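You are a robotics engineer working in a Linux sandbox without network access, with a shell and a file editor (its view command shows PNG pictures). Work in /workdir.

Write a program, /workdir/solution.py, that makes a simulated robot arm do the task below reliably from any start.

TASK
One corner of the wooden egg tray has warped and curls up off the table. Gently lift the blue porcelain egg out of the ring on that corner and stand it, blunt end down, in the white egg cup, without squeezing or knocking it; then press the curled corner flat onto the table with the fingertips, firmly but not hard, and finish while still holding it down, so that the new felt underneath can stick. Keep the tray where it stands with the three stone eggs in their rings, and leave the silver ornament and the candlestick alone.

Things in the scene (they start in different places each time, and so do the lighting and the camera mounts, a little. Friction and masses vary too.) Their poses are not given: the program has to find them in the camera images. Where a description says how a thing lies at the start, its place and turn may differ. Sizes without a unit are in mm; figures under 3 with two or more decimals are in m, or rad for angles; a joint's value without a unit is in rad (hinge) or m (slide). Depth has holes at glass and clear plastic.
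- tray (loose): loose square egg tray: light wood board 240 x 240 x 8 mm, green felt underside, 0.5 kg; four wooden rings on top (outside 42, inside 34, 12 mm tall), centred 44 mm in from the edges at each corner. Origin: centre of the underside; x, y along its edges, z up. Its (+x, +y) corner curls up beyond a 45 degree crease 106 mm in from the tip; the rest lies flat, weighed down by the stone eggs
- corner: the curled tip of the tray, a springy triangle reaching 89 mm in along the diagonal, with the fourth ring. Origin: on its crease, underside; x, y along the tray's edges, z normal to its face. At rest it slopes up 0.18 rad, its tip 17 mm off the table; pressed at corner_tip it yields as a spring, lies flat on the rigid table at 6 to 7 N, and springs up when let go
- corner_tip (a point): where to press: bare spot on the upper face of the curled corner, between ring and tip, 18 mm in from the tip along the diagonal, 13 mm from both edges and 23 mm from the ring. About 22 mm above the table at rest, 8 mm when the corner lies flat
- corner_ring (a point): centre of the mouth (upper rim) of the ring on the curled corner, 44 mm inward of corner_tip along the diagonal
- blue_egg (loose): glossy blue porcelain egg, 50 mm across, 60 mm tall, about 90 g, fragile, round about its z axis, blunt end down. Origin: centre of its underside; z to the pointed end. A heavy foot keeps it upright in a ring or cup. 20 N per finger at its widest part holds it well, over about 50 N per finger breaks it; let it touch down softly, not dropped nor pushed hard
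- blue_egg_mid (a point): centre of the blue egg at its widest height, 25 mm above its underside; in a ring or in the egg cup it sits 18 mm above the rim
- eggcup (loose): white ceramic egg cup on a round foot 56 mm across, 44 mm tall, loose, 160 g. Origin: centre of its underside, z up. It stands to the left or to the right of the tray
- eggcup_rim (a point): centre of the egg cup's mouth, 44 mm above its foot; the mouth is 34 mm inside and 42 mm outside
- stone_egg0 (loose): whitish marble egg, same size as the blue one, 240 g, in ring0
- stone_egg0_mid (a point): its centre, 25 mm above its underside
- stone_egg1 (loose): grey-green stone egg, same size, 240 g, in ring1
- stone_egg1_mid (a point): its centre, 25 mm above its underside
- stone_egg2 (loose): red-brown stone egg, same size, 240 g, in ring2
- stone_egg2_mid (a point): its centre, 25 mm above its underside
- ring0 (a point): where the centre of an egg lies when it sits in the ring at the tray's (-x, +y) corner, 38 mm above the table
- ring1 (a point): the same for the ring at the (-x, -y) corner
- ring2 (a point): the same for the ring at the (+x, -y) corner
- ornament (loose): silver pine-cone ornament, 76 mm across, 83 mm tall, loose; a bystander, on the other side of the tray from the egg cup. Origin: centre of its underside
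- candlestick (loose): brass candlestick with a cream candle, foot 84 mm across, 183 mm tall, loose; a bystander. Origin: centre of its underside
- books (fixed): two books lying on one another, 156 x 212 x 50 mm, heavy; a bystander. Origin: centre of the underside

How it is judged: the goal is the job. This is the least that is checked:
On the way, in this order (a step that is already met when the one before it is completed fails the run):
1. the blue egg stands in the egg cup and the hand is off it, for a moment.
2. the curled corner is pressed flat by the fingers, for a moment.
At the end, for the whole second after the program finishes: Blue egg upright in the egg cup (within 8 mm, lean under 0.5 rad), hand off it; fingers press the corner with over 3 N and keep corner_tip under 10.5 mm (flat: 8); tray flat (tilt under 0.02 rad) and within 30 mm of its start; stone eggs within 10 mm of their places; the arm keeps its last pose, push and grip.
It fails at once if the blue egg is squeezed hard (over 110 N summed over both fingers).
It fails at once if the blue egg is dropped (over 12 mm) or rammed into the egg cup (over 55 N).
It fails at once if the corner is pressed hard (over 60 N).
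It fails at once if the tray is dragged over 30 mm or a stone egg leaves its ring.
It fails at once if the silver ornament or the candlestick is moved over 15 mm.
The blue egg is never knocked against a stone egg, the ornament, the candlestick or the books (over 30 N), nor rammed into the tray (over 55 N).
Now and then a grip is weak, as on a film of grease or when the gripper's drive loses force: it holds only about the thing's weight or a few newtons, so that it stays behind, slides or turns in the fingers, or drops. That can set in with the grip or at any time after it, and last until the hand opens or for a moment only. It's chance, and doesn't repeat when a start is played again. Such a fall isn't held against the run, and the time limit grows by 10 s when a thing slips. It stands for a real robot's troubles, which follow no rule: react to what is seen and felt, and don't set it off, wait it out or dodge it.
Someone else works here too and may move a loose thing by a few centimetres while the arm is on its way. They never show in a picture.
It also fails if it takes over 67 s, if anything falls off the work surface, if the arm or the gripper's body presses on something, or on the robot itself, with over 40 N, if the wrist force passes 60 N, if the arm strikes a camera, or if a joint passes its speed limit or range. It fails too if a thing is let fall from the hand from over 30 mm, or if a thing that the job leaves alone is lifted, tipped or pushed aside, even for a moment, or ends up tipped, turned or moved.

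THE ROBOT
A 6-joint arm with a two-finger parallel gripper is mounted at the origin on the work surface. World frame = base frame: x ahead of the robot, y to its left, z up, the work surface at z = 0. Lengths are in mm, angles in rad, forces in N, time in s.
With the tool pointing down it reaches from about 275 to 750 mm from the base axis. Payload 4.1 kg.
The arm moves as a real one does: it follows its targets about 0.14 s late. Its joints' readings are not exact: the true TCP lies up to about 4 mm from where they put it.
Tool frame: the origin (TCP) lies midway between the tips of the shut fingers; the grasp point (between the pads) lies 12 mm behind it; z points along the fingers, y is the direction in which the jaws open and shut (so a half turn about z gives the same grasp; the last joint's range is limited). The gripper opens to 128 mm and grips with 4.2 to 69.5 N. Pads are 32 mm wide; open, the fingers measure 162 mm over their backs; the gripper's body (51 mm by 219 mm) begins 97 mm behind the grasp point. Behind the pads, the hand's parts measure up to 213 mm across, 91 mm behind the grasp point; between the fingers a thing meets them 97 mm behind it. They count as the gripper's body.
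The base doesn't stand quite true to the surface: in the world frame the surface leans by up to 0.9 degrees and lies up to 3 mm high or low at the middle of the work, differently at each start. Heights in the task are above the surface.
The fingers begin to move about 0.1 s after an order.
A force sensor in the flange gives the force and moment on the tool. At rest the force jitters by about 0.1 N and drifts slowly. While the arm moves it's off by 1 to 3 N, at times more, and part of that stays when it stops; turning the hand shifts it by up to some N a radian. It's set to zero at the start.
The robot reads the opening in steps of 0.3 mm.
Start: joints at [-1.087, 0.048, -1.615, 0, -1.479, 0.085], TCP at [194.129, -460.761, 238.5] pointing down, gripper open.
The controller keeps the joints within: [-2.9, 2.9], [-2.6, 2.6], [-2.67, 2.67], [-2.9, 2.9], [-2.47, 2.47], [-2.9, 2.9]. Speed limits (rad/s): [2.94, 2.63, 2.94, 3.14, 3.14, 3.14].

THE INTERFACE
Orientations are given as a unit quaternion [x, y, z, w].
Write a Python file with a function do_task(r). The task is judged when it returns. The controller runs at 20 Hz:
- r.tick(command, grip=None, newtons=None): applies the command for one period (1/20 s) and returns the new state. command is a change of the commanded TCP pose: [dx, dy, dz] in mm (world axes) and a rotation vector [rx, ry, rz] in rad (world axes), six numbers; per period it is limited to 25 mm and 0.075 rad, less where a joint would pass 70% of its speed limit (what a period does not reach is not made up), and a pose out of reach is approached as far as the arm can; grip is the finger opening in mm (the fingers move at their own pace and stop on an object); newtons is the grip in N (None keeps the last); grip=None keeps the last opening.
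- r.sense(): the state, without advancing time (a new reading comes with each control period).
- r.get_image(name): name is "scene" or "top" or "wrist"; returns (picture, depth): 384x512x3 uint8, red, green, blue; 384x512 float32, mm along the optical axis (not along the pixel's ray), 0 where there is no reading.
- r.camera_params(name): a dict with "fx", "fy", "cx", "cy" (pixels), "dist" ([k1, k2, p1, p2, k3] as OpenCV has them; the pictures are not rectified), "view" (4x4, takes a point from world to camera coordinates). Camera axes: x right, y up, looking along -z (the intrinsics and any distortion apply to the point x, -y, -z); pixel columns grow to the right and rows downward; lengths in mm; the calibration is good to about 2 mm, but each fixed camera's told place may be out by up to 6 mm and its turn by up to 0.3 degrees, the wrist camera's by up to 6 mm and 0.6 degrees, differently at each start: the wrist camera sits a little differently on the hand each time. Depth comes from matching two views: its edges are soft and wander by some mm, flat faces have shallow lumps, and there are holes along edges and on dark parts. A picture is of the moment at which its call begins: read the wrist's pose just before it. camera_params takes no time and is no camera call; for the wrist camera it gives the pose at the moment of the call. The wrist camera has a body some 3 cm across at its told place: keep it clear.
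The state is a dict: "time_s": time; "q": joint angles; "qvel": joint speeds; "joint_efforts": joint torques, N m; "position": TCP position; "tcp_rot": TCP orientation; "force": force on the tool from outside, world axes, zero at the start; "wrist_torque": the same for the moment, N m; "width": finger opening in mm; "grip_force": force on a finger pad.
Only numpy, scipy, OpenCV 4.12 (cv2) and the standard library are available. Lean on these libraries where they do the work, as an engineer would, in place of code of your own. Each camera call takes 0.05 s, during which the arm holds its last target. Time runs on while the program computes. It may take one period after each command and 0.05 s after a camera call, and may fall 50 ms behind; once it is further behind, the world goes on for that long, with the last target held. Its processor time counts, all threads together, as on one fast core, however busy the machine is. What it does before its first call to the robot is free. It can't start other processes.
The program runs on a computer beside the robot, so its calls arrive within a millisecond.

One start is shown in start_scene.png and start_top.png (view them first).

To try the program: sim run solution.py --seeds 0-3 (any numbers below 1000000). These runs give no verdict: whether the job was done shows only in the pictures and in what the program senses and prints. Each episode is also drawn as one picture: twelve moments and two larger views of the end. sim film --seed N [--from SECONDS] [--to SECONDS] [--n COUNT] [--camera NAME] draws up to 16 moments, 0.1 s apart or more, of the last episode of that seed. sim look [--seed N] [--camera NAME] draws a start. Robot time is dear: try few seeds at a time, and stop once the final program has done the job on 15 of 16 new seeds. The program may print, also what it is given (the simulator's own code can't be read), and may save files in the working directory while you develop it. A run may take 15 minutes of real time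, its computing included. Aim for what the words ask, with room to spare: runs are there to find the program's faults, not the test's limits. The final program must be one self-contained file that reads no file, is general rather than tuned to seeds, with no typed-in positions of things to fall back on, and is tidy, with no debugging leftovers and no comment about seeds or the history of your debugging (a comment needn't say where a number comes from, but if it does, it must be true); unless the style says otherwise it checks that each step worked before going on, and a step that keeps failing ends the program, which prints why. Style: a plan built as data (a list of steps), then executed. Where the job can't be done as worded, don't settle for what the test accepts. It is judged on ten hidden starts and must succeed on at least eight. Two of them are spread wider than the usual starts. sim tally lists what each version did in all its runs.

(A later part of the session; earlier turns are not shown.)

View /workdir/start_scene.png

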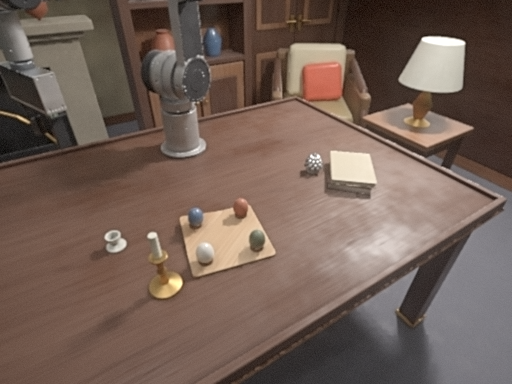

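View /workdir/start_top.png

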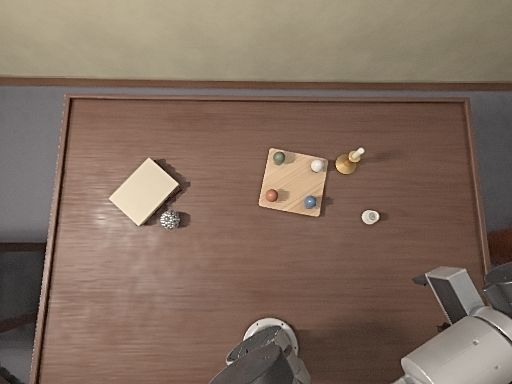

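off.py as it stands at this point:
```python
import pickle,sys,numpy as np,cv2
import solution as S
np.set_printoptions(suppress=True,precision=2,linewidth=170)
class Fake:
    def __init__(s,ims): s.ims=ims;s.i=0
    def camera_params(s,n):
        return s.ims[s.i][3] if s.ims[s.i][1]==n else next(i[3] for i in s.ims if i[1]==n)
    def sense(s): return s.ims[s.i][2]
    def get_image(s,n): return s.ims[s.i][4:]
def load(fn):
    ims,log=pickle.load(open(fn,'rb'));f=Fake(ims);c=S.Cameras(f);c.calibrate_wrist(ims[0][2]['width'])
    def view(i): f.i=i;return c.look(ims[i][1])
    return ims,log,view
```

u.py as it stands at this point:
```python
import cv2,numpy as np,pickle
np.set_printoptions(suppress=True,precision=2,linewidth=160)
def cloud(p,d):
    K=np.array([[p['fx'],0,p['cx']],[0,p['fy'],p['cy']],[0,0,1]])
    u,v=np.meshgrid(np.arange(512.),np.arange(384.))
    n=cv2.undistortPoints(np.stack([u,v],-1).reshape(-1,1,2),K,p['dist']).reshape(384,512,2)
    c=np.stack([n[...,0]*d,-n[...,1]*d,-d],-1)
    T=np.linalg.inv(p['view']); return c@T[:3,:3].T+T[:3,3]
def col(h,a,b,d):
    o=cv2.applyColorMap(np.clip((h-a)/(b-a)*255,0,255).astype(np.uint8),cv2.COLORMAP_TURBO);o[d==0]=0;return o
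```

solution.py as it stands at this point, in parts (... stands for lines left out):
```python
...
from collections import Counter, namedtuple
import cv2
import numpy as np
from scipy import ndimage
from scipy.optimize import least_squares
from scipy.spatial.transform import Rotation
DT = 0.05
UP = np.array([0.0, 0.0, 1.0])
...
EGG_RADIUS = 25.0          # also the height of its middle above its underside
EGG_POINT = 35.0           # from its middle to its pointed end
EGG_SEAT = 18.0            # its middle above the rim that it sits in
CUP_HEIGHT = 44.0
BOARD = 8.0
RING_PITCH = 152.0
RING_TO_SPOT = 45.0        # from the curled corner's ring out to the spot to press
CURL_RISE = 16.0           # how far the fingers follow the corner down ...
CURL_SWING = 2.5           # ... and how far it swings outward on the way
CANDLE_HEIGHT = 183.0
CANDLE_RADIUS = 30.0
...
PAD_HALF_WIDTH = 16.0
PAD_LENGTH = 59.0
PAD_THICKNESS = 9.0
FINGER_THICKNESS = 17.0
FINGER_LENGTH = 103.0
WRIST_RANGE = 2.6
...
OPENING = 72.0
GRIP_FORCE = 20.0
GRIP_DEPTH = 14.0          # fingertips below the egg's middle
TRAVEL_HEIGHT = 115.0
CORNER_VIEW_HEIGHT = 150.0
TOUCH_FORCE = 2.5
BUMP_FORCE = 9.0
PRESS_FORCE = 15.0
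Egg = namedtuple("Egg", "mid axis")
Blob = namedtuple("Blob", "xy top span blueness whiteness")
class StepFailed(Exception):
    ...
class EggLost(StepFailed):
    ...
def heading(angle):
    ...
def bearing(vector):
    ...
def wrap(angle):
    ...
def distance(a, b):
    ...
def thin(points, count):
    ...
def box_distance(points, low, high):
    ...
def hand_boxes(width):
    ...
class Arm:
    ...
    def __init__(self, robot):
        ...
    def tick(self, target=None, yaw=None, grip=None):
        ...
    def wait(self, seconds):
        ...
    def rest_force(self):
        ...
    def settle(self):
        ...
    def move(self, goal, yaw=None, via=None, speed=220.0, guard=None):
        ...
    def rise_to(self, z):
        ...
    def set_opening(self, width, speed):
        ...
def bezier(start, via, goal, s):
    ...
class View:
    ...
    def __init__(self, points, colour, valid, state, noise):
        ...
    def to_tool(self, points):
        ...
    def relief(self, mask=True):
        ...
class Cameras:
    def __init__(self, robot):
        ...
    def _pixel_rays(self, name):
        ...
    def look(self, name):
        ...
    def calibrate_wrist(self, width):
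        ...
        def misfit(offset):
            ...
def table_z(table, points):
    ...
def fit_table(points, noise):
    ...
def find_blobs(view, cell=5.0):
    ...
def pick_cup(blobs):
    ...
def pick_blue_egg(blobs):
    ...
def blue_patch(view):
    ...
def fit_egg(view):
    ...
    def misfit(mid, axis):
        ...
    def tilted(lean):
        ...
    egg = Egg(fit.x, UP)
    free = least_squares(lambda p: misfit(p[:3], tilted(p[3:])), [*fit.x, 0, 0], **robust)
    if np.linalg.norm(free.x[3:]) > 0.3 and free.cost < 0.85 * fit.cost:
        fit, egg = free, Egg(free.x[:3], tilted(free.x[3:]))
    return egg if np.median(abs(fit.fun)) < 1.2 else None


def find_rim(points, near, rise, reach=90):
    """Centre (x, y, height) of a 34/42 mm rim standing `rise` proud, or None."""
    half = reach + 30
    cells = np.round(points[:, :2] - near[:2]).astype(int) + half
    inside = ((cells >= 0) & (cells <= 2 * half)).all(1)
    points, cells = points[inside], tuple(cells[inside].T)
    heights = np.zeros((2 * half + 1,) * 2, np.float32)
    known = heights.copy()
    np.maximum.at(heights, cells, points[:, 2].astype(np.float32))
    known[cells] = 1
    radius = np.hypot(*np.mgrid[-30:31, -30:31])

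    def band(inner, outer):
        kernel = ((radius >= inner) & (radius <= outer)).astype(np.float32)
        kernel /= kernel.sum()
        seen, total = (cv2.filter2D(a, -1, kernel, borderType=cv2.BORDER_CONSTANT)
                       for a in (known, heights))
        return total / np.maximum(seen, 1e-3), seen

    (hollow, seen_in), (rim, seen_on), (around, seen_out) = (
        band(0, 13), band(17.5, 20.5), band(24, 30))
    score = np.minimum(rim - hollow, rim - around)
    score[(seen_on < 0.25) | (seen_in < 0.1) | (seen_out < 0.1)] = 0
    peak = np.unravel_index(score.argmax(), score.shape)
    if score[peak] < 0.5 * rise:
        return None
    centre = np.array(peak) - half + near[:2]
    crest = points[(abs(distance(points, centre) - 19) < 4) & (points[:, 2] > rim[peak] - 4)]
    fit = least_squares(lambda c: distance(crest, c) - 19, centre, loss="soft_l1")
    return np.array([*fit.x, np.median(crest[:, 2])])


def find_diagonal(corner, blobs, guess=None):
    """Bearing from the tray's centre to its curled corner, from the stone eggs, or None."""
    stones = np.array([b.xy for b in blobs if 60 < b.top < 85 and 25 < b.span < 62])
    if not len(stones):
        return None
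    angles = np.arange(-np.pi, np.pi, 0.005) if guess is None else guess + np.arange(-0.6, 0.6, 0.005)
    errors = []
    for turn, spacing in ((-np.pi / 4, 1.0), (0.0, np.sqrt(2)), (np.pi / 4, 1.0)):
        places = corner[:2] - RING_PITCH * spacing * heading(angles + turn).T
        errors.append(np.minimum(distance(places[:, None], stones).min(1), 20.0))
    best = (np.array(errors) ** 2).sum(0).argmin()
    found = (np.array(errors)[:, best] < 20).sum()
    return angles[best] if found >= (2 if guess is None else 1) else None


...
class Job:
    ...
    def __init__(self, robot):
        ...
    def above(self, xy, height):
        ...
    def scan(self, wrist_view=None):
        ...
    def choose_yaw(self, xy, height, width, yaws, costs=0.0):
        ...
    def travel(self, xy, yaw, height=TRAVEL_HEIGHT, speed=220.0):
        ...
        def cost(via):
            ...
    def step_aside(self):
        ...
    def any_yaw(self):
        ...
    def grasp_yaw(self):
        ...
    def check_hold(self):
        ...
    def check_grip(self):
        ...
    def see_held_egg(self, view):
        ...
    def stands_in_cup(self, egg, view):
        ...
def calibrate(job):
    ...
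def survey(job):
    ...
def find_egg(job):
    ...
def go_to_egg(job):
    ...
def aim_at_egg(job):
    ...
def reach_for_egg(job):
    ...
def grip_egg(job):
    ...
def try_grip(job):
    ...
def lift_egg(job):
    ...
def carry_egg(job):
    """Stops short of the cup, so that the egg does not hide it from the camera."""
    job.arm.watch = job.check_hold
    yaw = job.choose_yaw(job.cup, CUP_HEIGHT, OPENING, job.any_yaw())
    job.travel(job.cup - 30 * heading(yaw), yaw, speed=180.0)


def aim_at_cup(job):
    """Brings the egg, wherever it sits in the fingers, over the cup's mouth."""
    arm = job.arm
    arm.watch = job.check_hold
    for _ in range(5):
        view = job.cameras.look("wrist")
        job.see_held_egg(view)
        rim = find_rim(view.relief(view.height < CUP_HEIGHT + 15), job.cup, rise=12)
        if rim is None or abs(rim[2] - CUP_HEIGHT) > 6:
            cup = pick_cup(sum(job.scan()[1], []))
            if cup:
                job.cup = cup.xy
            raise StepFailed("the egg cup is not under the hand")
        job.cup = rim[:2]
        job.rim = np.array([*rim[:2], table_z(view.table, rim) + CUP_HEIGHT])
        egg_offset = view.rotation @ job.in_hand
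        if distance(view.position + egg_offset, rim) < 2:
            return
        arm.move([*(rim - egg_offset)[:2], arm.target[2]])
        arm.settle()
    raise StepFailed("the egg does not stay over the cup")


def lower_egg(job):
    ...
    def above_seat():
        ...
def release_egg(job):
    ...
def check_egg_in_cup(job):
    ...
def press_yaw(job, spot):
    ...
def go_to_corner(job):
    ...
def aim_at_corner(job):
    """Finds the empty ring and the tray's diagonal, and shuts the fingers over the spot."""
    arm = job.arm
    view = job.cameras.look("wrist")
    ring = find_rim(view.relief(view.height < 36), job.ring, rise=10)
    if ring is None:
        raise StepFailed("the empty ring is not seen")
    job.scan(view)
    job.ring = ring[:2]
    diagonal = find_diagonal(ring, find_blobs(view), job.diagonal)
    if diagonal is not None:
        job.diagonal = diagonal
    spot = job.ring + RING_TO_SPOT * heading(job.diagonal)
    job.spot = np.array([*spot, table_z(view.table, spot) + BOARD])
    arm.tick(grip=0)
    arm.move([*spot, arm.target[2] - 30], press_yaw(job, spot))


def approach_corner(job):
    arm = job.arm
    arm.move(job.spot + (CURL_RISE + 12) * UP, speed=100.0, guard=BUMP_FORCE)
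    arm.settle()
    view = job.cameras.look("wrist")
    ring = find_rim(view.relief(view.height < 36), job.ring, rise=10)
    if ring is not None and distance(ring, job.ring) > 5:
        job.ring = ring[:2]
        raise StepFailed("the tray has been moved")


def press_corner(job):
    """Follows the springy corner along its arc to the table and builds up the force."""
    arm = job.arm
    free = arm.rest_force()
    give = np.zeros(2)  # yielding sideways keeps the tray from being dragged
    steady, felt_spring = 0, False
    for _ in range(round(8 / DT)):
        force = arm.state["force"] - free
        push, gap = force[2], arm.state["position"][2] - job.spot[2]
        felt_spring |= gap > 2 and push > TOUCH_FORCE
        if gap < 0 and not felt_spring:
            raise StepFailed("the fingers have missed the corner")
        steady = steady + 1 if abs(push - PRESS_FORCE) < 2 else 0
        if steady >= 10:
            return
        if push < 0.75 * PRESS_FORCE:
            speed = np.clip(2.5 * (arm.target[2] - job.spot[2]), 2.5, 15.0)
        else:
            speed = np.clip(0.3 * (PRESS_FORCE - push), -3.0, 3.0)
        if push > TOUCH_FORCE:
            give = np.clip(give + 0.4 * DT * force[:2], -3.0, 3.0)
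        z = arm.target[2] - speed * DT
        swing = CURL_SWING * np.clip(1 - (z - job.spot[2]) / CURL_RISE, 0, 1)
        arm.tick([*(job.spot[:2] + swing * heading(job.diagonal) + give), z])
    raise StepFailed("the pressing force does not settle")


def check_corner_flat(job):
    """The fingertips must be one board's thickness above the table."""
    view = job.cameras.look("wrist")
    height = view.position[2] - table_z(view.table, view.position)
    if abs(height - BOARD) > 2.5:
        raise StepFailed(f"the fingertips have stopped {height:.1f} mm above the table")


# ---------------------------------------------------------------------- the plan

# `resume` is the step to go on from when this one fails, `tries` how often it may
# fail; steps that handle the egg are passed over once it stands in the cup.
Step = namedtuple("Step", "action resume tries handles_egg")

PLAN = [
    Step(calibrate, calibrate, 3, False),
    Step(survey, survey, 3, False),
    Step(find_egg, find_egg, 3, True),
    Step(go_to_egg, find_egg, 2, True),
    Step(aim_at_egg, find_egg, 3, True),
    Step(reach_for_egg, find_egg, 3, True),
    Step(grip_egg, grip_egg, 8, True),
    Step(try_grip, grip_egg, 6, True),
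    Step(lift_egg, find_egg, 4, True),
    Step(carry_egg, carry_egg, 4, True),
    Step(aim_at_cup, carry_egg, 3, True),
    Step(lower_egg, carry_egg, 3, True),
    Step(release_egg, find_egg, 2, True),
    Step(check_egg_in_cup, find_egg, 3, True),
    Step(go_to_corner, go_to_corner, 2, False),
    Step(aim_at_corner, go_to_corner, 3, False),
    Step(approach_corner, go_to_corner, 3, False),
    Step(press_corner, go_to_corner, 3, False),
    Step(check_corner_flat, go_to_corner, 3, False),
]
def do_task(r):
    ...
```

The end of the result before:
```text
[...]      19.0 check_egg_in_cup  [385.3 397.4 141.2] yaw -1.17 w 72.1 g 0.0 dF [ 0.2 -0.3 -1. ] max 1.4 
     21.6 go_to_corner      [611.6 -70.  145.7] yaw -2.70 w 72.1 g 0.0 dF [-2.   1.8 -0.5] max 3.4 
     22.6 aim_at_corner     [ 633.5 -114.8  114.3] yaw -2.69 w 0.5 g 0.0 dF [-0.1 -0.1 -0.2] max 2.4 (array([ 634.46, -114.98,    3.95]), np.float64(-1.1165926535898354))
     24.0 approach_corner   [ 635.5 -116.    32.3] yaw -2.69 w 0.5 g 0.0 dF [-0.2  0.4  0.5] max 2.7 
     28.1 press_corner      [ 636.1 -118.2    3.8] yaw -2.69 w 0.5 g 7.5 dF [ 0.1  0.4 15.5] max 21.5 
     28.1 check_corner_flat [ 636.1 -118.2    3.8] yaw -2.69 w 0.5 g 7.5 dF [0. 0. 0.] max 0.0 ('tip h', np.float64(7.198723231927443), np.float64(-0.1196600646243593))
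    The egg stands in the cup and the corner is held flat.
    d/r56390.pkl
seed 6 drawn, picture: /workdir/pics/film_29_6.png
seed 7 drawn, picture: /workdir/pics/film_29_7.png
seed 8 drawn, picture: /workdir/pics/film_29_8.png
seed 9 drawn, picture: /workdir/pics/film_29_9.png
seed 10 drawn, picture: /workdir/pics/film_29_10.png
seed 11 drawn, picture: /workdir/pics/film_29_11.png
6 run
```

```bash
cd /workdir; python3 -c "
from off import *
from u import col
ims,log,view=load('d/r14021.pkl')
o=[]
for i,m in enumerate(ims):
    if m[1]=='wrist' and 'corner' in m[0]:
        v=view(i);print(i,m[0],v.table*[100,100,1],S.find_rim(v.relief(v.height<36),np.array([517,135.]),10))
        for b in S.find_blobs(v):print('   ',b.xy,round(b.top),round(b.span),S.distance(b.xy,[517,135.]),S.bearing([517,135.]-b.xy))
        if len(o)<3:o.append(np.vstack([m[4][...,::-1],col(v.height,-10,60,v.off_hand)]))
cv2.imwrite('m.png',np.hstack(o))
"
```

View /workdir/m.png

```text
13 aim_at_corner [-1.09  1.15  5.  ] [517.03 135.87  23.97]
    [476.4  -2.6] 72 37 143.46165801291642 1.2838656857362283
    [648.13 244.58] 51 120 170.89061725171828 -2.445484132164557
    [655.75  93.88] 72 38 144.71172219389945 2.853451585629104
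16 approach_corner [-1.11  1.02  5.12] [570.73 221.59  28.61]
    [603.21 227.47] 51 80 126.42862810319677 -2.3211853585530235
17 aim_at_corner [-1.18  1.21  4.55] [516.81 136.56  24.19]
    [482.26  12.87] 43 14 126.9768269913869 1.2936830280998382
    [650.64 282.72] 51 179 199.2002832131165 -2.3062004782164123
    [653.77 108.44] 65 32 139.32659598724672 2.9498130587147418
20 approach_corner [-1.23  1.18  5.44] [570.22 222.53  28.7 ]
    [467.86  15.85] 36 4 128.88434764628644 1.1796378637598588
    [602.87 230.88] 51 79 128.71175694057476 -2.3011307469634907
21 aim_at_corner [-1.21  1.18  4.82] [516.76 136.56  24.11]
    [650.49 286.65] 51 185 202.03615018091477 -2.2925976265654207
    [652.72 108.96] 63 30 138.1948492239775 2.952052418282982
24 approach_corner [-1.12  1.16  4.96] [516.4  134.6   24.56]
    [468.17  16.05] 36 4 128.5859070136136 1.181246881653865
    [602.78 230.8 ] 51 79 128.58904028112286 -2.3010800698562965
```

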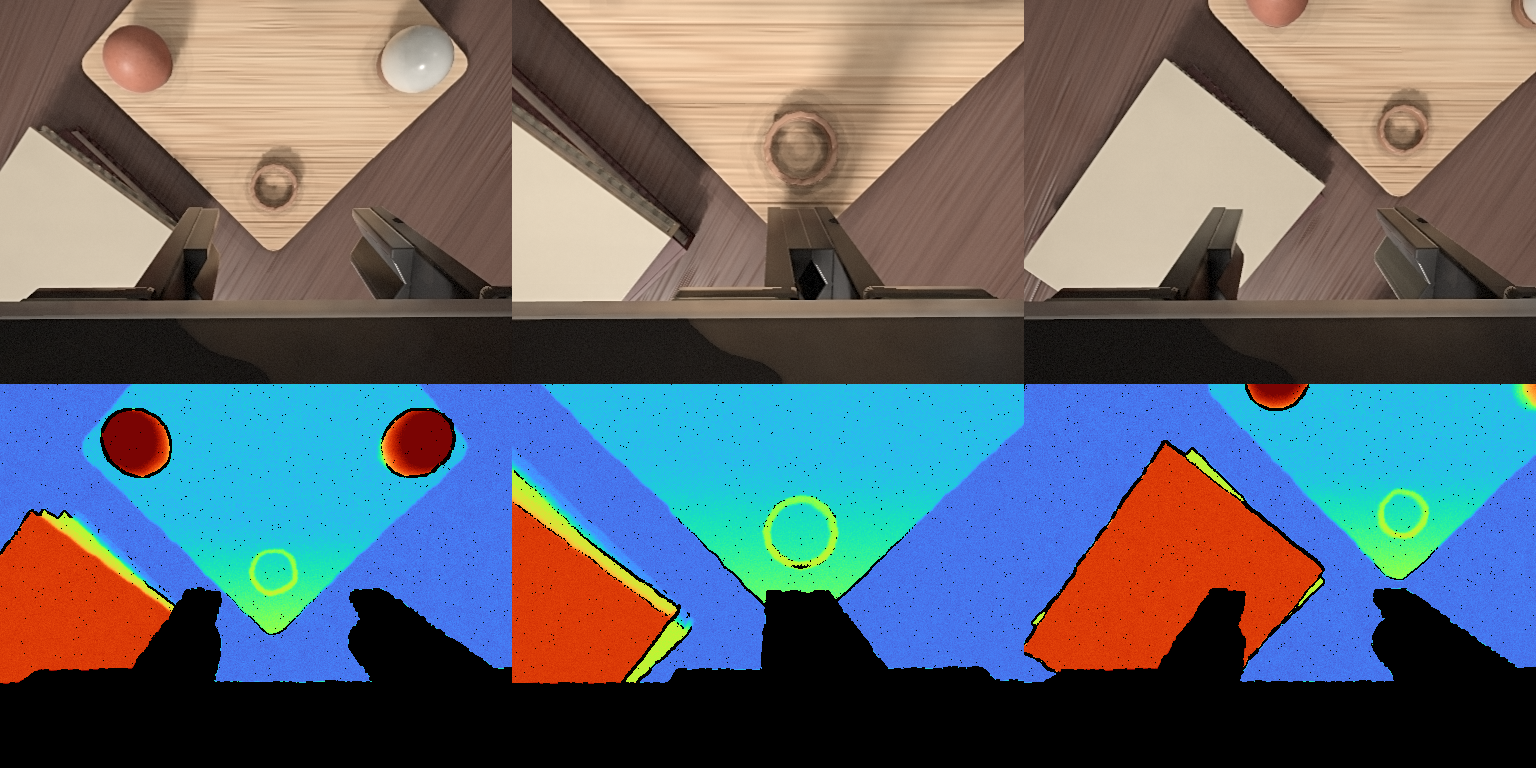

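```bash
cd /workdir; python3 - <<'E'
s=open('solution.py').read()
def rep(a,b):
    global s
    assert s.count(a)==1,a
    s=s.replace(a,b)
def between(a,b,new):
    global s
    i=s.index(a);j=s.index(b,i);s=s[:i]+new+s[j:]
between('def find_rim','def find_diagonal','''def ridge_height(points, centre):
    """How far a 34/42 mm rim about `centre` stands proud in its weaker visible sectors."""
    radius = distance(points, centre)
    points, radius = points[radius < 29], radius[radius < 29]
    sectors = np.floor(bearing((points[:, :2] - centre).T) / (np.pi / 6))
    ridges = []
    for sector in np.unique(sectors):
        hollow, rim, around = (points[(sectors == sector) & (radius > a) & (radius < b), 2]
                               for a, b in ((6, 13), (17, 21), (24, 29)))
        sides = [np.median(side) for side in (hollow, around) if len(side) >= 3]
        if len(rim) >= 5 and sides:
            ridges.append(np.percentile(rim, 75) - max(sides))
    return np.percentile(ridges, 15) if len(ridges) >= 4 else 0.0


def find_rim(view, near, lowest, highest, reach=80):
    """Centre of the mouth of a ring or the cup, between two heights, or None."""
    points = view.relief(view.height < 70)
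    half = reach + 30
    cells = np.round(points[:, :2] - near[:2]).astype(int) + half
    inside = ((cells >= 0) & (cells <= 2 * half)).all(1)
    points, cells = points[inside], tuple(cells[inside].T)
    heights = np.zeros((2 * half + 1,) * 2, np.float32)
    known = heights.copy()
    np.maximum.at(heights, cells, points[:, 2].astype(np.float32))
    known[cells] = 1
    radius = np.hypot(*np.mgrid[-30:31, -30:31])

    def band(inner, outer):
        """Mean height in a ring about each cell, and how much of that ring is seen."""
        kernel = ((radius >= inner) & (radius <= outer)).astype(np.float32)
        kernel /= kernel.sum()
        seen, total = (cv2.filter2D(a, -1, kernel, borderType=cv2.BORDER_CONSTANT)
                       for a in (known, heights))
        return total / np.maximum(seen, 1e-3), seen

    (hollow, seen_in), (rim, seen_on), (around, seen_out) = (
        band(0, 13), band(17.5, 20.5), band(24, 30))
    score = np.minimum(rim - hollow, rim - around)
    score[(seen_on < 0.25) | (seen_in < 0.1) | (seen_out < 0.1)] = 0
    peaks = np.argwhere((score > 3) & (score == ndimage.maximum_filter(score, 15)))
    for peak in sorted(map(tuple, peaks), key=lambda cell: -score[cell])[:8]:
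        centre = np.array(peak) - half + near[:2]
        crest = points[(abs(distance(points, centre) - 19) < 4) & (points[:, 2] > rim[peak] - 4)]
        if lowest < np.median(crest[:, 2]) < highest:
            centre = least_squares(lambda c: distance(crest, c) - 19, centre, loss="soft_l1").x
            if ridge_height(points, centre) > 4:
                return centre
    return None


def find_cup(view, near):
    return find_rim(view, near, CUP_HEIGHT - 5, CUP_HEIGHT + 5)


def find_ring(view, near):
    return find_rim(view, near, 16, 32)


''')
rep('''find_rim(view.relief(view.height < CUP_HEIGHT + 15), job.cup, rise=12)
        if rim is None or abs(rim[2] - CUP_HEIGHT) > 6:''','''find_cup(view, job.cup)
        if rim is None:''')
rep('''        job.cup = rim[:2]
        job.rim = np.array([*rim[:2], table''','''        job.cup = rim
        job.rim = np.array([*rim, table''')
rep('[*(rim - egg_offset)[:2], arm','[*(rim - egg_offset[:2]), arm')
s=s.replace('find_rim(view.relief(view.height < 36), job.ring, rise=10)','find_ring(view, job.ring)').replace('job.ring = ring[:2]','job.ring = ring')
rep('''    diagonal = find_diagonal(ring, find_blobs(view), job.diagonal)''','''    whole_stones = [blob for blob in find_blobs(view) if blob.top > 69]
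    diagonal = find_diagonal(ring, whole_stones, job.diagonal)''')
rep('''speed = np.clip(2.5 * (arm.target[2] - job.spot[2]), 2.5, 15.0)''','''speed = np.clip(2.5 * (arm.target[2] - job.spot[2]), 2.0, 15.0)''')
rep('push < 0.75 * PRESS_FORCE','push < 0.65 * PRESS_FORCE')
open('solution.py','w').write(s)
E
cat > c.py <<'E'
from off import *
import glob,time
rh=S.ridge_height;L=[]
def f(p,c):
    x=rh(p,c);L.append(round(float(x),1));return x
S.ridge_height=f
for fn in glob.glob('d/r*.pkl'):
  ims,log,view=load(fn);print(fn)
  for i,m in enumerate(ims):
    if m[1]=='wrist' and m[0] in('aim_at_cup','aim_at_corner','approach_corner'):
        v=view(i);L.clear();t=time.time()
        c=(S.find_cup if 'cup' in m[0] else S.find_ring)(v,v.position)
        print('  ',m[0],c,L,round(time.time()-t,3))
E
python3 c.py
```

```text
d/r14021.pkl
   aim_at_cup [424.42 343.92] [17.6] 0.034
   aim_at_cup [423.15 344.51] [16.5] 0.035
   aim_at_corner [517.02 135.89] [9.9] 0.034
   approach_corner [516.31 134.52] [10.6] 0.042
   aim_at_corner [516.81 136.56] [10.3] 0.034
   approach_corner [516.34 134.59] [10.9] 0.041
   aim_at_corner [516.75 136.57] [9.9] 0.033
   approach_corner [516.4  134.58] [10.6] 0.046
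d/r39365.pkl
   aim_at_cup [441.44 337.9 ] [17.6] 0.034
   aim_at_cup [440.2  338.57] [17.3] 0.03
   aim_at_corner [551.67 167.27] [10.4] 0.033
   approach_corner [552.35 167.5 ] [9.3] 0.045
d/r21779.pkl
   aim_at_cup [372.96 287.27] [17.8] 0.036
   aim_at_cup [372.49 288.57] [17.0] 0.036
   aim_at_corner [597.64 -53.7 ] [10.0] 0.035
   approach_corner [598.65 -55.19] [8.6] 0.043
d/r56390.pkl
   aim_at_cup [385.61 394.96] [17.7] 0.035
   aim_at_cup [385.5  396.25] [16.9] 0.036
   aim_at_corner [614.71 -74.53] [10.4] 0.038
   approach_corner [615.51 -76.77] [8.3] 0.046
d/r52857.pkl
   aim_at_cup [510.68 245.21] [17.6] 0.033
   aim_at_cup [510.77 245.81] [17.1] 0.033
   aim_at_corner [ 465.89 -189.35] [10.2] 0.037
   approach_corner [ 464.89 -190.12] [8.0] 0.042
d/r10008.pkl
   aim_at_cup [384.17 292.43] [17.5] 0.037
   aim_at_cup [382.35 294.18] [16.8] 0.036
   aim_at_cup [382.92 293.99] [17.1] 0.031
   aim_at_corner [646.24 -70.38] [10.2] 0.032
   approach_corner [647.73 -71.41] [10.2] 0.039
```

```bash
cd /workdir; rm d/r*; t(){ (cat solution.py hooks.py inj.py | sed 's/^VERB=True/VERB=False/'; echo "STEP='$1';AT=$2") > dev.py; sim run dev.py --seeds $3 | cut -c1-135 | grep -v -e calibrate -e survey; }; t lift_egg 11 10; t carry_egg 18 12; t lower_egg 1 13; t aim_at_cup 1 14
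```

```text
seed 10: ran (57.81 s, 0.11 s of it while the program computed)
  peaks (forces smoothed over 0.04 s; joint_speed as a share of its limit): {'wrist_N': 5.53, 'joint_speed': 0.41}
  printed:
      0.7 find_egg          [ 194.1 -460.7  238.3] yaw -1.17 w 128.5 g 0.0 dF [-0.4  0.  -0.3] max 0.5 
      3.7 go_to_egg         [518.4 133.1 115.3] yaw -1.17 w 72.1 g 0.0 dF [ 0.2 -0.1  0.3] max 2.6 
      4.7 aim_at_egg        [518.  132.1 104. ] yaw -1.17 w 72.1 g 0.0 dF [-0.3 -0.4 -0.3] max 1.0 
      6.0 reach_for_egg     [518.6 132.1  30.4] yaw -1.17 w 72.1 g 0.0 dF [ 0.3  0.7 -0.6] max 1.5 
      7.3 grip_egg          [518.4 132.   30.3] yaw -1.17 w 49.1 g 20.0 dF [-0.9 -0.1  1.4] max 2.3 
      8.1 try_grip          [518.9 132.2  39.8] yaw -1.17 w 49.1 g 20.0 dF [-0.  -0.4 -1.6] max 2.3 
      9.1 lift_egg          [519.6 132.4 113.4] yaw -1.17 w 42.9 g 0.0 dF [ 1.5 -0.3  1. ] max 1.9 
    9.1 s, lift_egg: the egg has left the fingers
     11.0 find_egg          [518.2 131.9 169.4] yaw -1.17 w 72.1 g 0.0 dF [-0.2  0.5 -0.1] max 2.5 
     12.3 go_to_egg         [521.  128.  114.6] yaw -0.82 w 72.1 g 0.0 dF [-0.8 -1.2 -0.2] max 1.6 
     13.4 aim_at_egg        [518.3 132.2 104. ] yaw -0.82 w 72.1 g 0.0 dF [0.5 0.6 0.6] max 1.7 
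     14.7 reach_for_egg     [518.6 132.3  30.2] yaw -0.82 w 72.1 g 0.0 dF [-0.6 -0.1 -0.3] max 1.7 
     16.0 grip_egg          [518.4 132.3  30. ] yaw -0.82 w 50.0 g 19.9 dF [-0.5 -1.1  1.6] max 2.1 
     16.8 try_grip          [518.8 132.5  39.5] yaw -0.82 w 50.0 g 19.9 dF [ 0.5  1.  -2.7] max 3.6 
     17.7 lift_egg          [519.5 132.7 113.4] yaw -0.82 w 50.0 g 19.9 dF [ 0.3 -0.4  0.3] max 2.0 
     19.5 carry_egg         [403.6 370.4 118.1] yaw -0.82 w 50.0 g 19.9 dF [-0.   0.   0.3] max 3.4 
     20.7 aim_at_cup        [424.2 343.  118.4] yaw -0.82 w 50.0 g 19.9 dF [-0.2  0.3 -0.2] max 1.7 
     24.0 lower_egg         [422.8 344.   51.1] yaw -0.82 w 50.0 g 19.9 dF [ 1.4 -1.8  5.7] max 6.2 
     25.8 release_egg       [423.7 344.9 151.8] yaw -0.82 w 72.1 g 0.0 dF [-1.3  1.8 -4.6] max 7.5 
     26.1 check_egg_in_cup  [422.4 343.7 152.2] yaw -0.82 w 72.1 g 0.0 dF [ 0.4  0.3 -0.3] max 1.2 
    26.1 s, check_egg_in_cup: the egg does not stand upright in the cup
     27.2 find_egg          [422.7 344.  172.9] yaw -0.82 w 72.1 g 0.0 dF [-1.  -0.3 -0.8] max 1.7 
     28.4 go_to_egg         [426.6 341.9 118. ] yaw -0.82 w 72.1 g 0.0 dF [0.7 0.1 0.9] max 2.3 
     29.5 aim_at_egg        [422.5 344.6 107.2] yaw -0.82 w 72.1 g 0.0 dF [-0.1 -0.5  0.1] max 1.3 
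     30.5 reach_for_egg     [423.3 344.8  50.9] yaw -0.82 w 72.1 g 0.0 dF [0.3 0.8 0.1] max 1.7 
     31.8 grip_egg          [423.4 344.8  50.9] yaw -0.82 w 49.7 g 19.9 dF [0.1 0.3 3.2] max 3.2 
     32.6 try_grip          [423.6 345.   60.4] yaw -0.82 w 49.7 g 19.9 dF [-0.8 -0.8 -4.8] max 5.8 
     33.5 lift_egg          [424.3 345.8 117.1] yaw -0.82 w 49.7 g 19.9 dF [1.1 0.2 0.4] max 2.0 
     34.5 carry_egg         [402.6 366.6 118.3] yaw -0.82 w 49.7 g 19.9 dF [-0.1 -1.  -0. ] max 1.4 
     35.6 aim_at_cup        [423.2 344.8 118.1] yaw -0.82 w 49.7 g 19.9 dF [-0.9  1.1 -0.1] max 1.7 
     38.9 lower_egg         [422.1 345.5  50.9] yaw -0.82 w 49.7 g 19.9 dF [ 1.5 -2.3  5.5] max 6.2 
     40.7 release_egg       [422.9 346.4 151.9] yaw -0.82 w 72.1 g 0.0 dF [-1.   2.3 -4. ] max 6.7 
     41.0 check_egg_in_cup  [421.6 345.2 152.2] yaw -0.82 w 72.1 g 0.0 dF [-0.2 -0.  -1.1] max 1.1 
    41.0 s, check_egg_in_cup: the egg does not stand upright in the cup
     42.1 find_egg          [421.9 345.5 172.9] yaw -0.82 w 72.1 g 0.0 dF [ 0.4 -0.4 -0.3] max 1.7 
     43.5 go_to_egg         [425.6 342.8 117.3] yaw -0.12 w 72.1 g 0.0 dF [ 0.2 -1.3  0.5] max 2.1 
     45.1 aim_at_egg        [422.4 347.  107.9] yaw -0.82 w 72.1 g 0.0 dF [0.2 1.6 0.1] max 2.1 
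     46.2 reach_for_egg     [422.5 346.1  50.9] yaw -0.82 w 72.1 g 0.0 dF [-1.1 -0.2  0.2] max 1.8 
     47.5 grip_egg          [422.8 346.2  51. ] yaw -0.82 w 49.7 g 19.9 dF [0.9 0.2 3.5] max 3.6 
     48.3 try_grip          [422.9 346.3  60.4] yaw -0.82 w 49.7 g 19.9 dF [-0.4 -0.5 -5.4] max 5.4 
     49.1 lift_egg          [423.6 347.1 117.1] yaw -0.82 w 49.7 g 19.9 dF [-0.3  0.2  1.3] max 2.0 
     50.1 carry_egg         [405.9 370.8 117.7] yaw -1.00 w 49.7 g 19.9 dF [ 0.4  1.3 -1.5] max 2.0 
     51.2 aim_at_cup        [422.2 346.  118.4] yaw -1.00 w 49.7 g 19.9 dF [-0.6 -0.8  0.4] max 2.1 
     54.4 lower_egg         [421.5 347.1  51.6] yaw -1.00 w 49.7 g 19.9 dF [ 1.1 -0.6  4. ] max 4.7 
     56.2 release_egg       [422.3 347.9 151.8] yaw -1.00 w 72.1 g 0.0 dF [ 0.1  0.9 -2.5] max 4.6 
     56.5 check_egg_in_cup  [421.1 346.7 152.2] yaw -1.00 w 72.1 g 0.0 dF [-0.3 -0.1 -1. ] max 1.6 
    56.5 s, check_egg_in_cup: the egg does not stand upright in the cup
    Giving up: check_egg_in_cup keeps failing.
    d/r14021.pkl
seed 10 drawn, picture: /workdir/pics/film_30_10.png
1 run
seed 12: ran (40.06 s, 0.16 s of it while the program computed)
  peaks (forces smoothed over 0.04 s; joint_speed as a share of its limit): {'wrist_N': 15.43, 'joint_speed': 0.46}
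  printed:
      0.7 find_egg          [ 193.9 -460.3  238. ] yaw -1.17 w 128.5 g 0.0 dF [0.  0.3 0.1] max 0.5 
      3.2 go_to_egg         [588.4 -65.5 116.9] yaw -1.00 w 72.1 g 0.0 dF [-0.8 -0.4 -0.2] max 4.1 
      4.8 aim_at_egg        [590.2 -67.7 104.7] yaw -1.70 w 72.1 g 0.0 dF [-0.3  1.8  0.2] max 2.6 
      6.0 reach_for_egg     [589.3 -70.   29.8] yaw -1.70 w 72.1 g 0.0 dF [ 0.6 -0.3  0.5] max 1.8 
      7.3 grip_egg          [589.  -70.1  29.6] yaw -1.70 w 49.1 g 20.0 dF [-0.3 -0.3  0.5] max 1.3 
      8.2 try_grip          [589.5 -70.1  39.2] yaw -1.70 w 49.1 g 20.0 dF [-0.1 -0.2 -2. ] max 2.2 
      9.1 lift_egg          [590.2 -70.2 114.1] yaw -1.70 w 49.1 g 20.0 dF [ 0.8 -0.1  1.4] max 1.7 
     10.4 carry_egg         [531.  102.5 115.2] yaw -1.78 w 42.9 g 0.0 dF [-1.  -0.1  0.6] max 2.6 
    10.4 s, carry_egg: the egg has left the fingers
     12.3 find_egg          [521.6 143.7 168.4] yaw -1.78 w 72.1 g 0.0 dF [ 1.   0.2 -0.9] max 3.2 
     15.4 go_to_egg         [548.5  35.7 114.4] yaw 0.14 w 72.1 g 0.0 dF [ 0.7 -2.  -0.8] max 2.7 
     17.4 aim_at_egg        [548.6  39.1 104.3] yaw 1.19 w 72.1 g 0.0 dF [1.3 0.8 0.4] max 2.4 
     18.9 reach_for_egg     [547.6  39.1  18.9] yaw 1.19 w 72.1 g 0.0 dF [ 1.  -0.2  1. ] max 2.4 
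     20.1 grip_egg          [547.3  38.9  18.5] yaw 1.19 w 49.1 g 20.0 dF [-0.1  1.2  3.8] max 4.0 
     20.9 try_grip          [547.7  38.9  28.1] yaw 1.19 w 49.1 g 20.0 dF [-0.5 -1.5 -5.9] max 6.4 
     21.9 lift_egg          [548.4  39.  113.1] yaw 1.19 w 49.1 g 20.0 dF [0.5 0.8 1.5] max 1.8 
     23.9 carry_egg         [476.8 325.4 112.3] yaw 1.19 w 49.1 g 20.0 dF [-0.1 -0.3 -1.7] max 2.7 
     25.2 aim_at_cup        [485.3 349.9 112.8] yaw 1.19 w 49.1 g 20.0 dF [-0.4 -0.   0.4] max 2.0 
     28.3 lower_egg         [485.3 348.7  44.7] yaw 1.19 w 49.1 g 20.0 dF [-0.5  0.7  2.9] max 3.4 
     30.1 release_egg       [486.1 349.3 146.3] yaw 1.19 w 72.1 g 0.0 dF [-0.  -0.3 -1.4] max 3.3 
     30.4 check_egg_in_cup  [484.8 348.3 146.8] yaw 1.19 w 72.1 g 0.0 dF [-0.1 -0.2 -0.9] max 1.0 
     32.5 go_to_corner      [590.3 -64.  150.4] yaw 0.66 w 72.1 g 0.0 dF [-0.5 -0.7  0.4] max 3.7 
     33.5 aim_at_corner     [ 614.7 -105.   119.4] yaw 0.63 w 0.5 g 0.0 dF [-0.  -0.6 -0.6] max 1.5 (array([ 616.63, -105.53,    8.78])
     35.0 approach_corner   [ 616.9 -106.2   37.3] yaw 0.63 w 0.5 g 0.0 dF [0.4 0.3 1.4] max 2.9 
     38.5 press_corner      [ 618.4 -108.5    8.5] yaw 0.63 w 0.5 g 6.7 dF [-2.2  0.7 13.4] max 13.6 
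     38.6 check_corner_flat [ 618.4 -108.5    8.4] yaw 0.63 w 0.5 g 7.0 dF [0. 0. 0.] max 0.0 ('tip h', np.float64(7.28286009431147), n
    The egg stands in the cup and the corner is held flat.
    d/r31527.pkl
seed 12 drawn, picture: /workdir/pics/film_31_12.png
1 run
seed 13: ran (22.7 s, 0.05 s of it while the program computed)
  peaks (forces smoothed over 0.04 s; joint_speed as a share of its limit): {'wrist_N': 1.96, 'joint_speed': 0.64}; upsets: ['eggcup wa
  printed:
      0.7 find_egg          [ 193.9 -460.3  238. ] yaw -1.17 w 128.5 g 0.0 dF [ 0.5  0.1 -0.1] max 0.5 
      3.1 go_to_egg         [ 510.4 -110.3  122.1] yaw -2.22 w 72.1 g 0.0 dF [1.8 2.7 1.2] max 4.6 
      4.2 aim_at_egg        [ 507.  -114.3  111.6] yaw -2.39 w 72.1 g 0.0 dF [ 0.9  0.  -0.6] max 2.3 
      5.6 reach_for_egg     [ 507.2 -114.5   28.1] yaw -2.39 w 72.1 g 0.0 dF [ 0.1 -0.5 -0.2] max 1.3 
      6.9 grip_egg          [ 506.8 -114.4   27.8] yaw -2.39 w 49.1 g 20.0 dF [-1.   0.8  1.3] max 2.7 
      7.7 try_grip          [ 507.3 -114.5   37.3] yaw -2.39 w 49.1 g 20.0 dF [ 1.  -0.4 -2.3] max 2.7 
      8.7 lift_egg          [ 508.4 -114.7  120.6] yaw -2.39 w 49.1 g 20.0 dF [ 0.2 -0.4  0.5] max 1.8 
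     10.4 carry_egg         [ 615.8 -265.9  121.2] yaw -2.39 w 49.1 g 20.0 dF [-0.4  0.6 -0.8] max 2.5 
     11.8 aim_at_cup        [ 570.1 -317.3  120.4] yaw -2.39 w 49.1 g 20.0 dF [-0.1 -0.2  0. ] max 2.0 
     12.2 lower_egg         [ 570.8 -317.6  106.2] yaw -2.39 w 42.9 g 0.0 dF [0.2 0.3 1.7] max 2.3 
    12.2 s, lower_egg: the egg has left the fingers
     17.2 find_egg          [450.2  -4.4 266.6] yaw -1.89 w 72.1 g 0.0 dF [-0.7 -1.5 -0.5] max 3.5 
    17.2 s, find_egg: the blue egg is not seen
     19.3 find_egg          [396.6 211.9 268.3] yaw -1.39 w 72.1 g 0.0 dF [-1.4 -1.2 -0.3] max 2.3 
    19.3 s, find_egg: the blue egg is not seen
     21.4 find_egg          [449.9  -3.2 267.1] yaw -1.89 w 72.1 g 0.0 dF [0.8 2.2 0.3] max 3.4 
    21.4 s, find_egg: the blue egg is not seen
    Giving up: find_egg keeps failing.
    d/r49732.pkl
seed 13 drawn, picture: /workdir/pics/film_32_13.png
1 run
seed 14: ran (37.37 s, 0.07 s of it while the program computed)
  peaks (forces smoothed over 0.04 s; joint_speed as a share of its limit): {'wrist_N': 19.98, 'joint_speed': 0.39}
  printed:
      0.6 find_egg          [ 193.9 -460.3  237.8] yaw -1.17 w 128.5 g 0.0 dF [-0.6 -0.1  0.3] max 0.7 
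      2.9 go_to_egg         [459.  -81.5 119.5] yaw -0.30 w 72.1 g 0.0 dF [ 0.3 -0.2 -0.5] max 2.9 
      4.1 aim_at_egg        [462.6 -87.2 107.3] yaw 0.22 w 72.1 g 0.0 dF [0.4 0.8 0.5] max 1.8 
      5.5 reach_for_egg     [462.6 -87.4  27.6] yaw 0.22 w 72.1 g 0.0 dF [ 0.  -0.9 -0.5] max 1.7 
      6.8 grip_egg          [462.4 -87.6  27.3] yaw 0.22 w 49.1 g 20.0 dF [ 0.6 -0.6  2.2] max 2.4 
      7.5 try_grip          [462.6 -87.3  36.7] yaw 0.22 w 49.1 g 20.0 dF [-0.6  0.9 -3.5] max 4.3 
      8.5 lift_egg          [464.  -87.3 116.8] yaw 0.22 w 49.1 g 20.0 dF [0.5 0.6 1.3] max 2.0 
     10.2 carry_egg         [ 375.5 -278.6  118.2] yaw 0.22 w 49.1 g 20.0 dF [-0.5  0.1 -1.2] max 2.6 
     10.7 aim_at_cup        [ 388.4 -278.7  119. ] yaw 0.22 w 42.9 g 0.0 dF [-0.1  0.1  1.4] max 2.1 
    10.7 s, aim_at_cup: the egg has left the fingers
     12.6 find_egg          [ 397.9 -278.   173.2] yaw 0.22 w 72.1 g 0.0 dF [ 0.1 -0.5 -0.3] max 1.6 
     13.9 go_to_egg         [ 352.5 -255.2  118.4] yaw -0.30 w 72.1 g 0.0 dF [-0.2 -0.  -0. ] max 1.7 
     15.2 aim_at_egg        [ 351.7 -250.1  108.1] yaw -0.82 w 72.1 g 0.0 dF [ 0.4 -0.9  0.8] max 1.8 
     16.9 reach_for_egg     [ 352.6 -250.9   10. ] yaw -0.82 w 72.1 g 0.0 dF [-0.4  0.7  0. ] max 2.2 
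     18.1 grip_egg          [ 352.1 -250.6    9.4] yaw -0.82 w 49.1 g 20.0 dF [ 0.  -0.  -0.1] max 0.7 
     18.9 try_grip          [ 352.6 -250.9   18.9] yaw -0.82 w 49.1 g 20.0 dF [-0.3 -0.2 -1.6] max 2.4 
     19.9 lift_egg          [ 354.  -251.6  117.4] yaw -0.82 w 49.1 g 20.0 dF [0.2 0.3 0.7] max 2.2 
     21.1 carry_egg         [ 377.1 -263.6  118.6] yaw -0.47 w 49.1 g 20.0 dF [ 0.1  0.3 -0.4] max 2.0 
     22.4 aim_at_cup        [ 405.6 -280.3  118.9] yaw -0.47 w 49.1 g 20.0 dF [ 0.2 -0.8 -0.4] max 1.2 
     25.5 lower_egg         [ 404.5 -280.1   46.3] yaw -0.47 w 49.1 g 20.0 dF [-1.9 -1.1  6.7] max 7.0 
     27.4 release_egg       [ 405.7 -280.7  152.7] yaw -0.47 w 72.1 g 0.0 dF [ 2.4  1.4 -5.5] max 7.6 
     27.6 check_egg_in_cup  [ 403.9 -279.7  152.8] yaw -0.47 w 72.1 g 0.0 dF [ 0.2  0.6 -0. ] max 0.7 
     29.3 go_to_corner      [458.4 -82.1 152.4] yaw -0.05 w 72.1 g 0.0 dF [-0.7 -1.3  0.3] max 2.8 
     30.4 aim_at_corner     [415.9 -83.8 124. ] yaw -0.05 w 0.5 g 0.0 dF [-0.2  1.6 -0.9] max 2.0 (array([414.64, -84.68,   6.18]), np.
     31.8 approach_corner   [415.8 -84.2  34.5] yaw -0.05 w 0.5 g 0.0 dF [ 0.3 -0.4  1. ] max 2.8 
     35.9 press_corner      [412.4 -84.2   6. ] yaw -0.05 w 0.5 g 6.8 dF [-0.2  1.1 13.7] max 20.1 
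     36.0 check_corner_flat [412.4 -84.2   6. ] yaw -0.05 w 0.5 g 6.8 dF [0. 0. 0.] max 0.0 ('tip h', np.float64(7.397418746846128), np
    The egg stands in the cup and the corner is held flat.
    d/r23055.pkl
seed 14 drawn, picture: /workdir/pics/film_33_14.png
1 run
```

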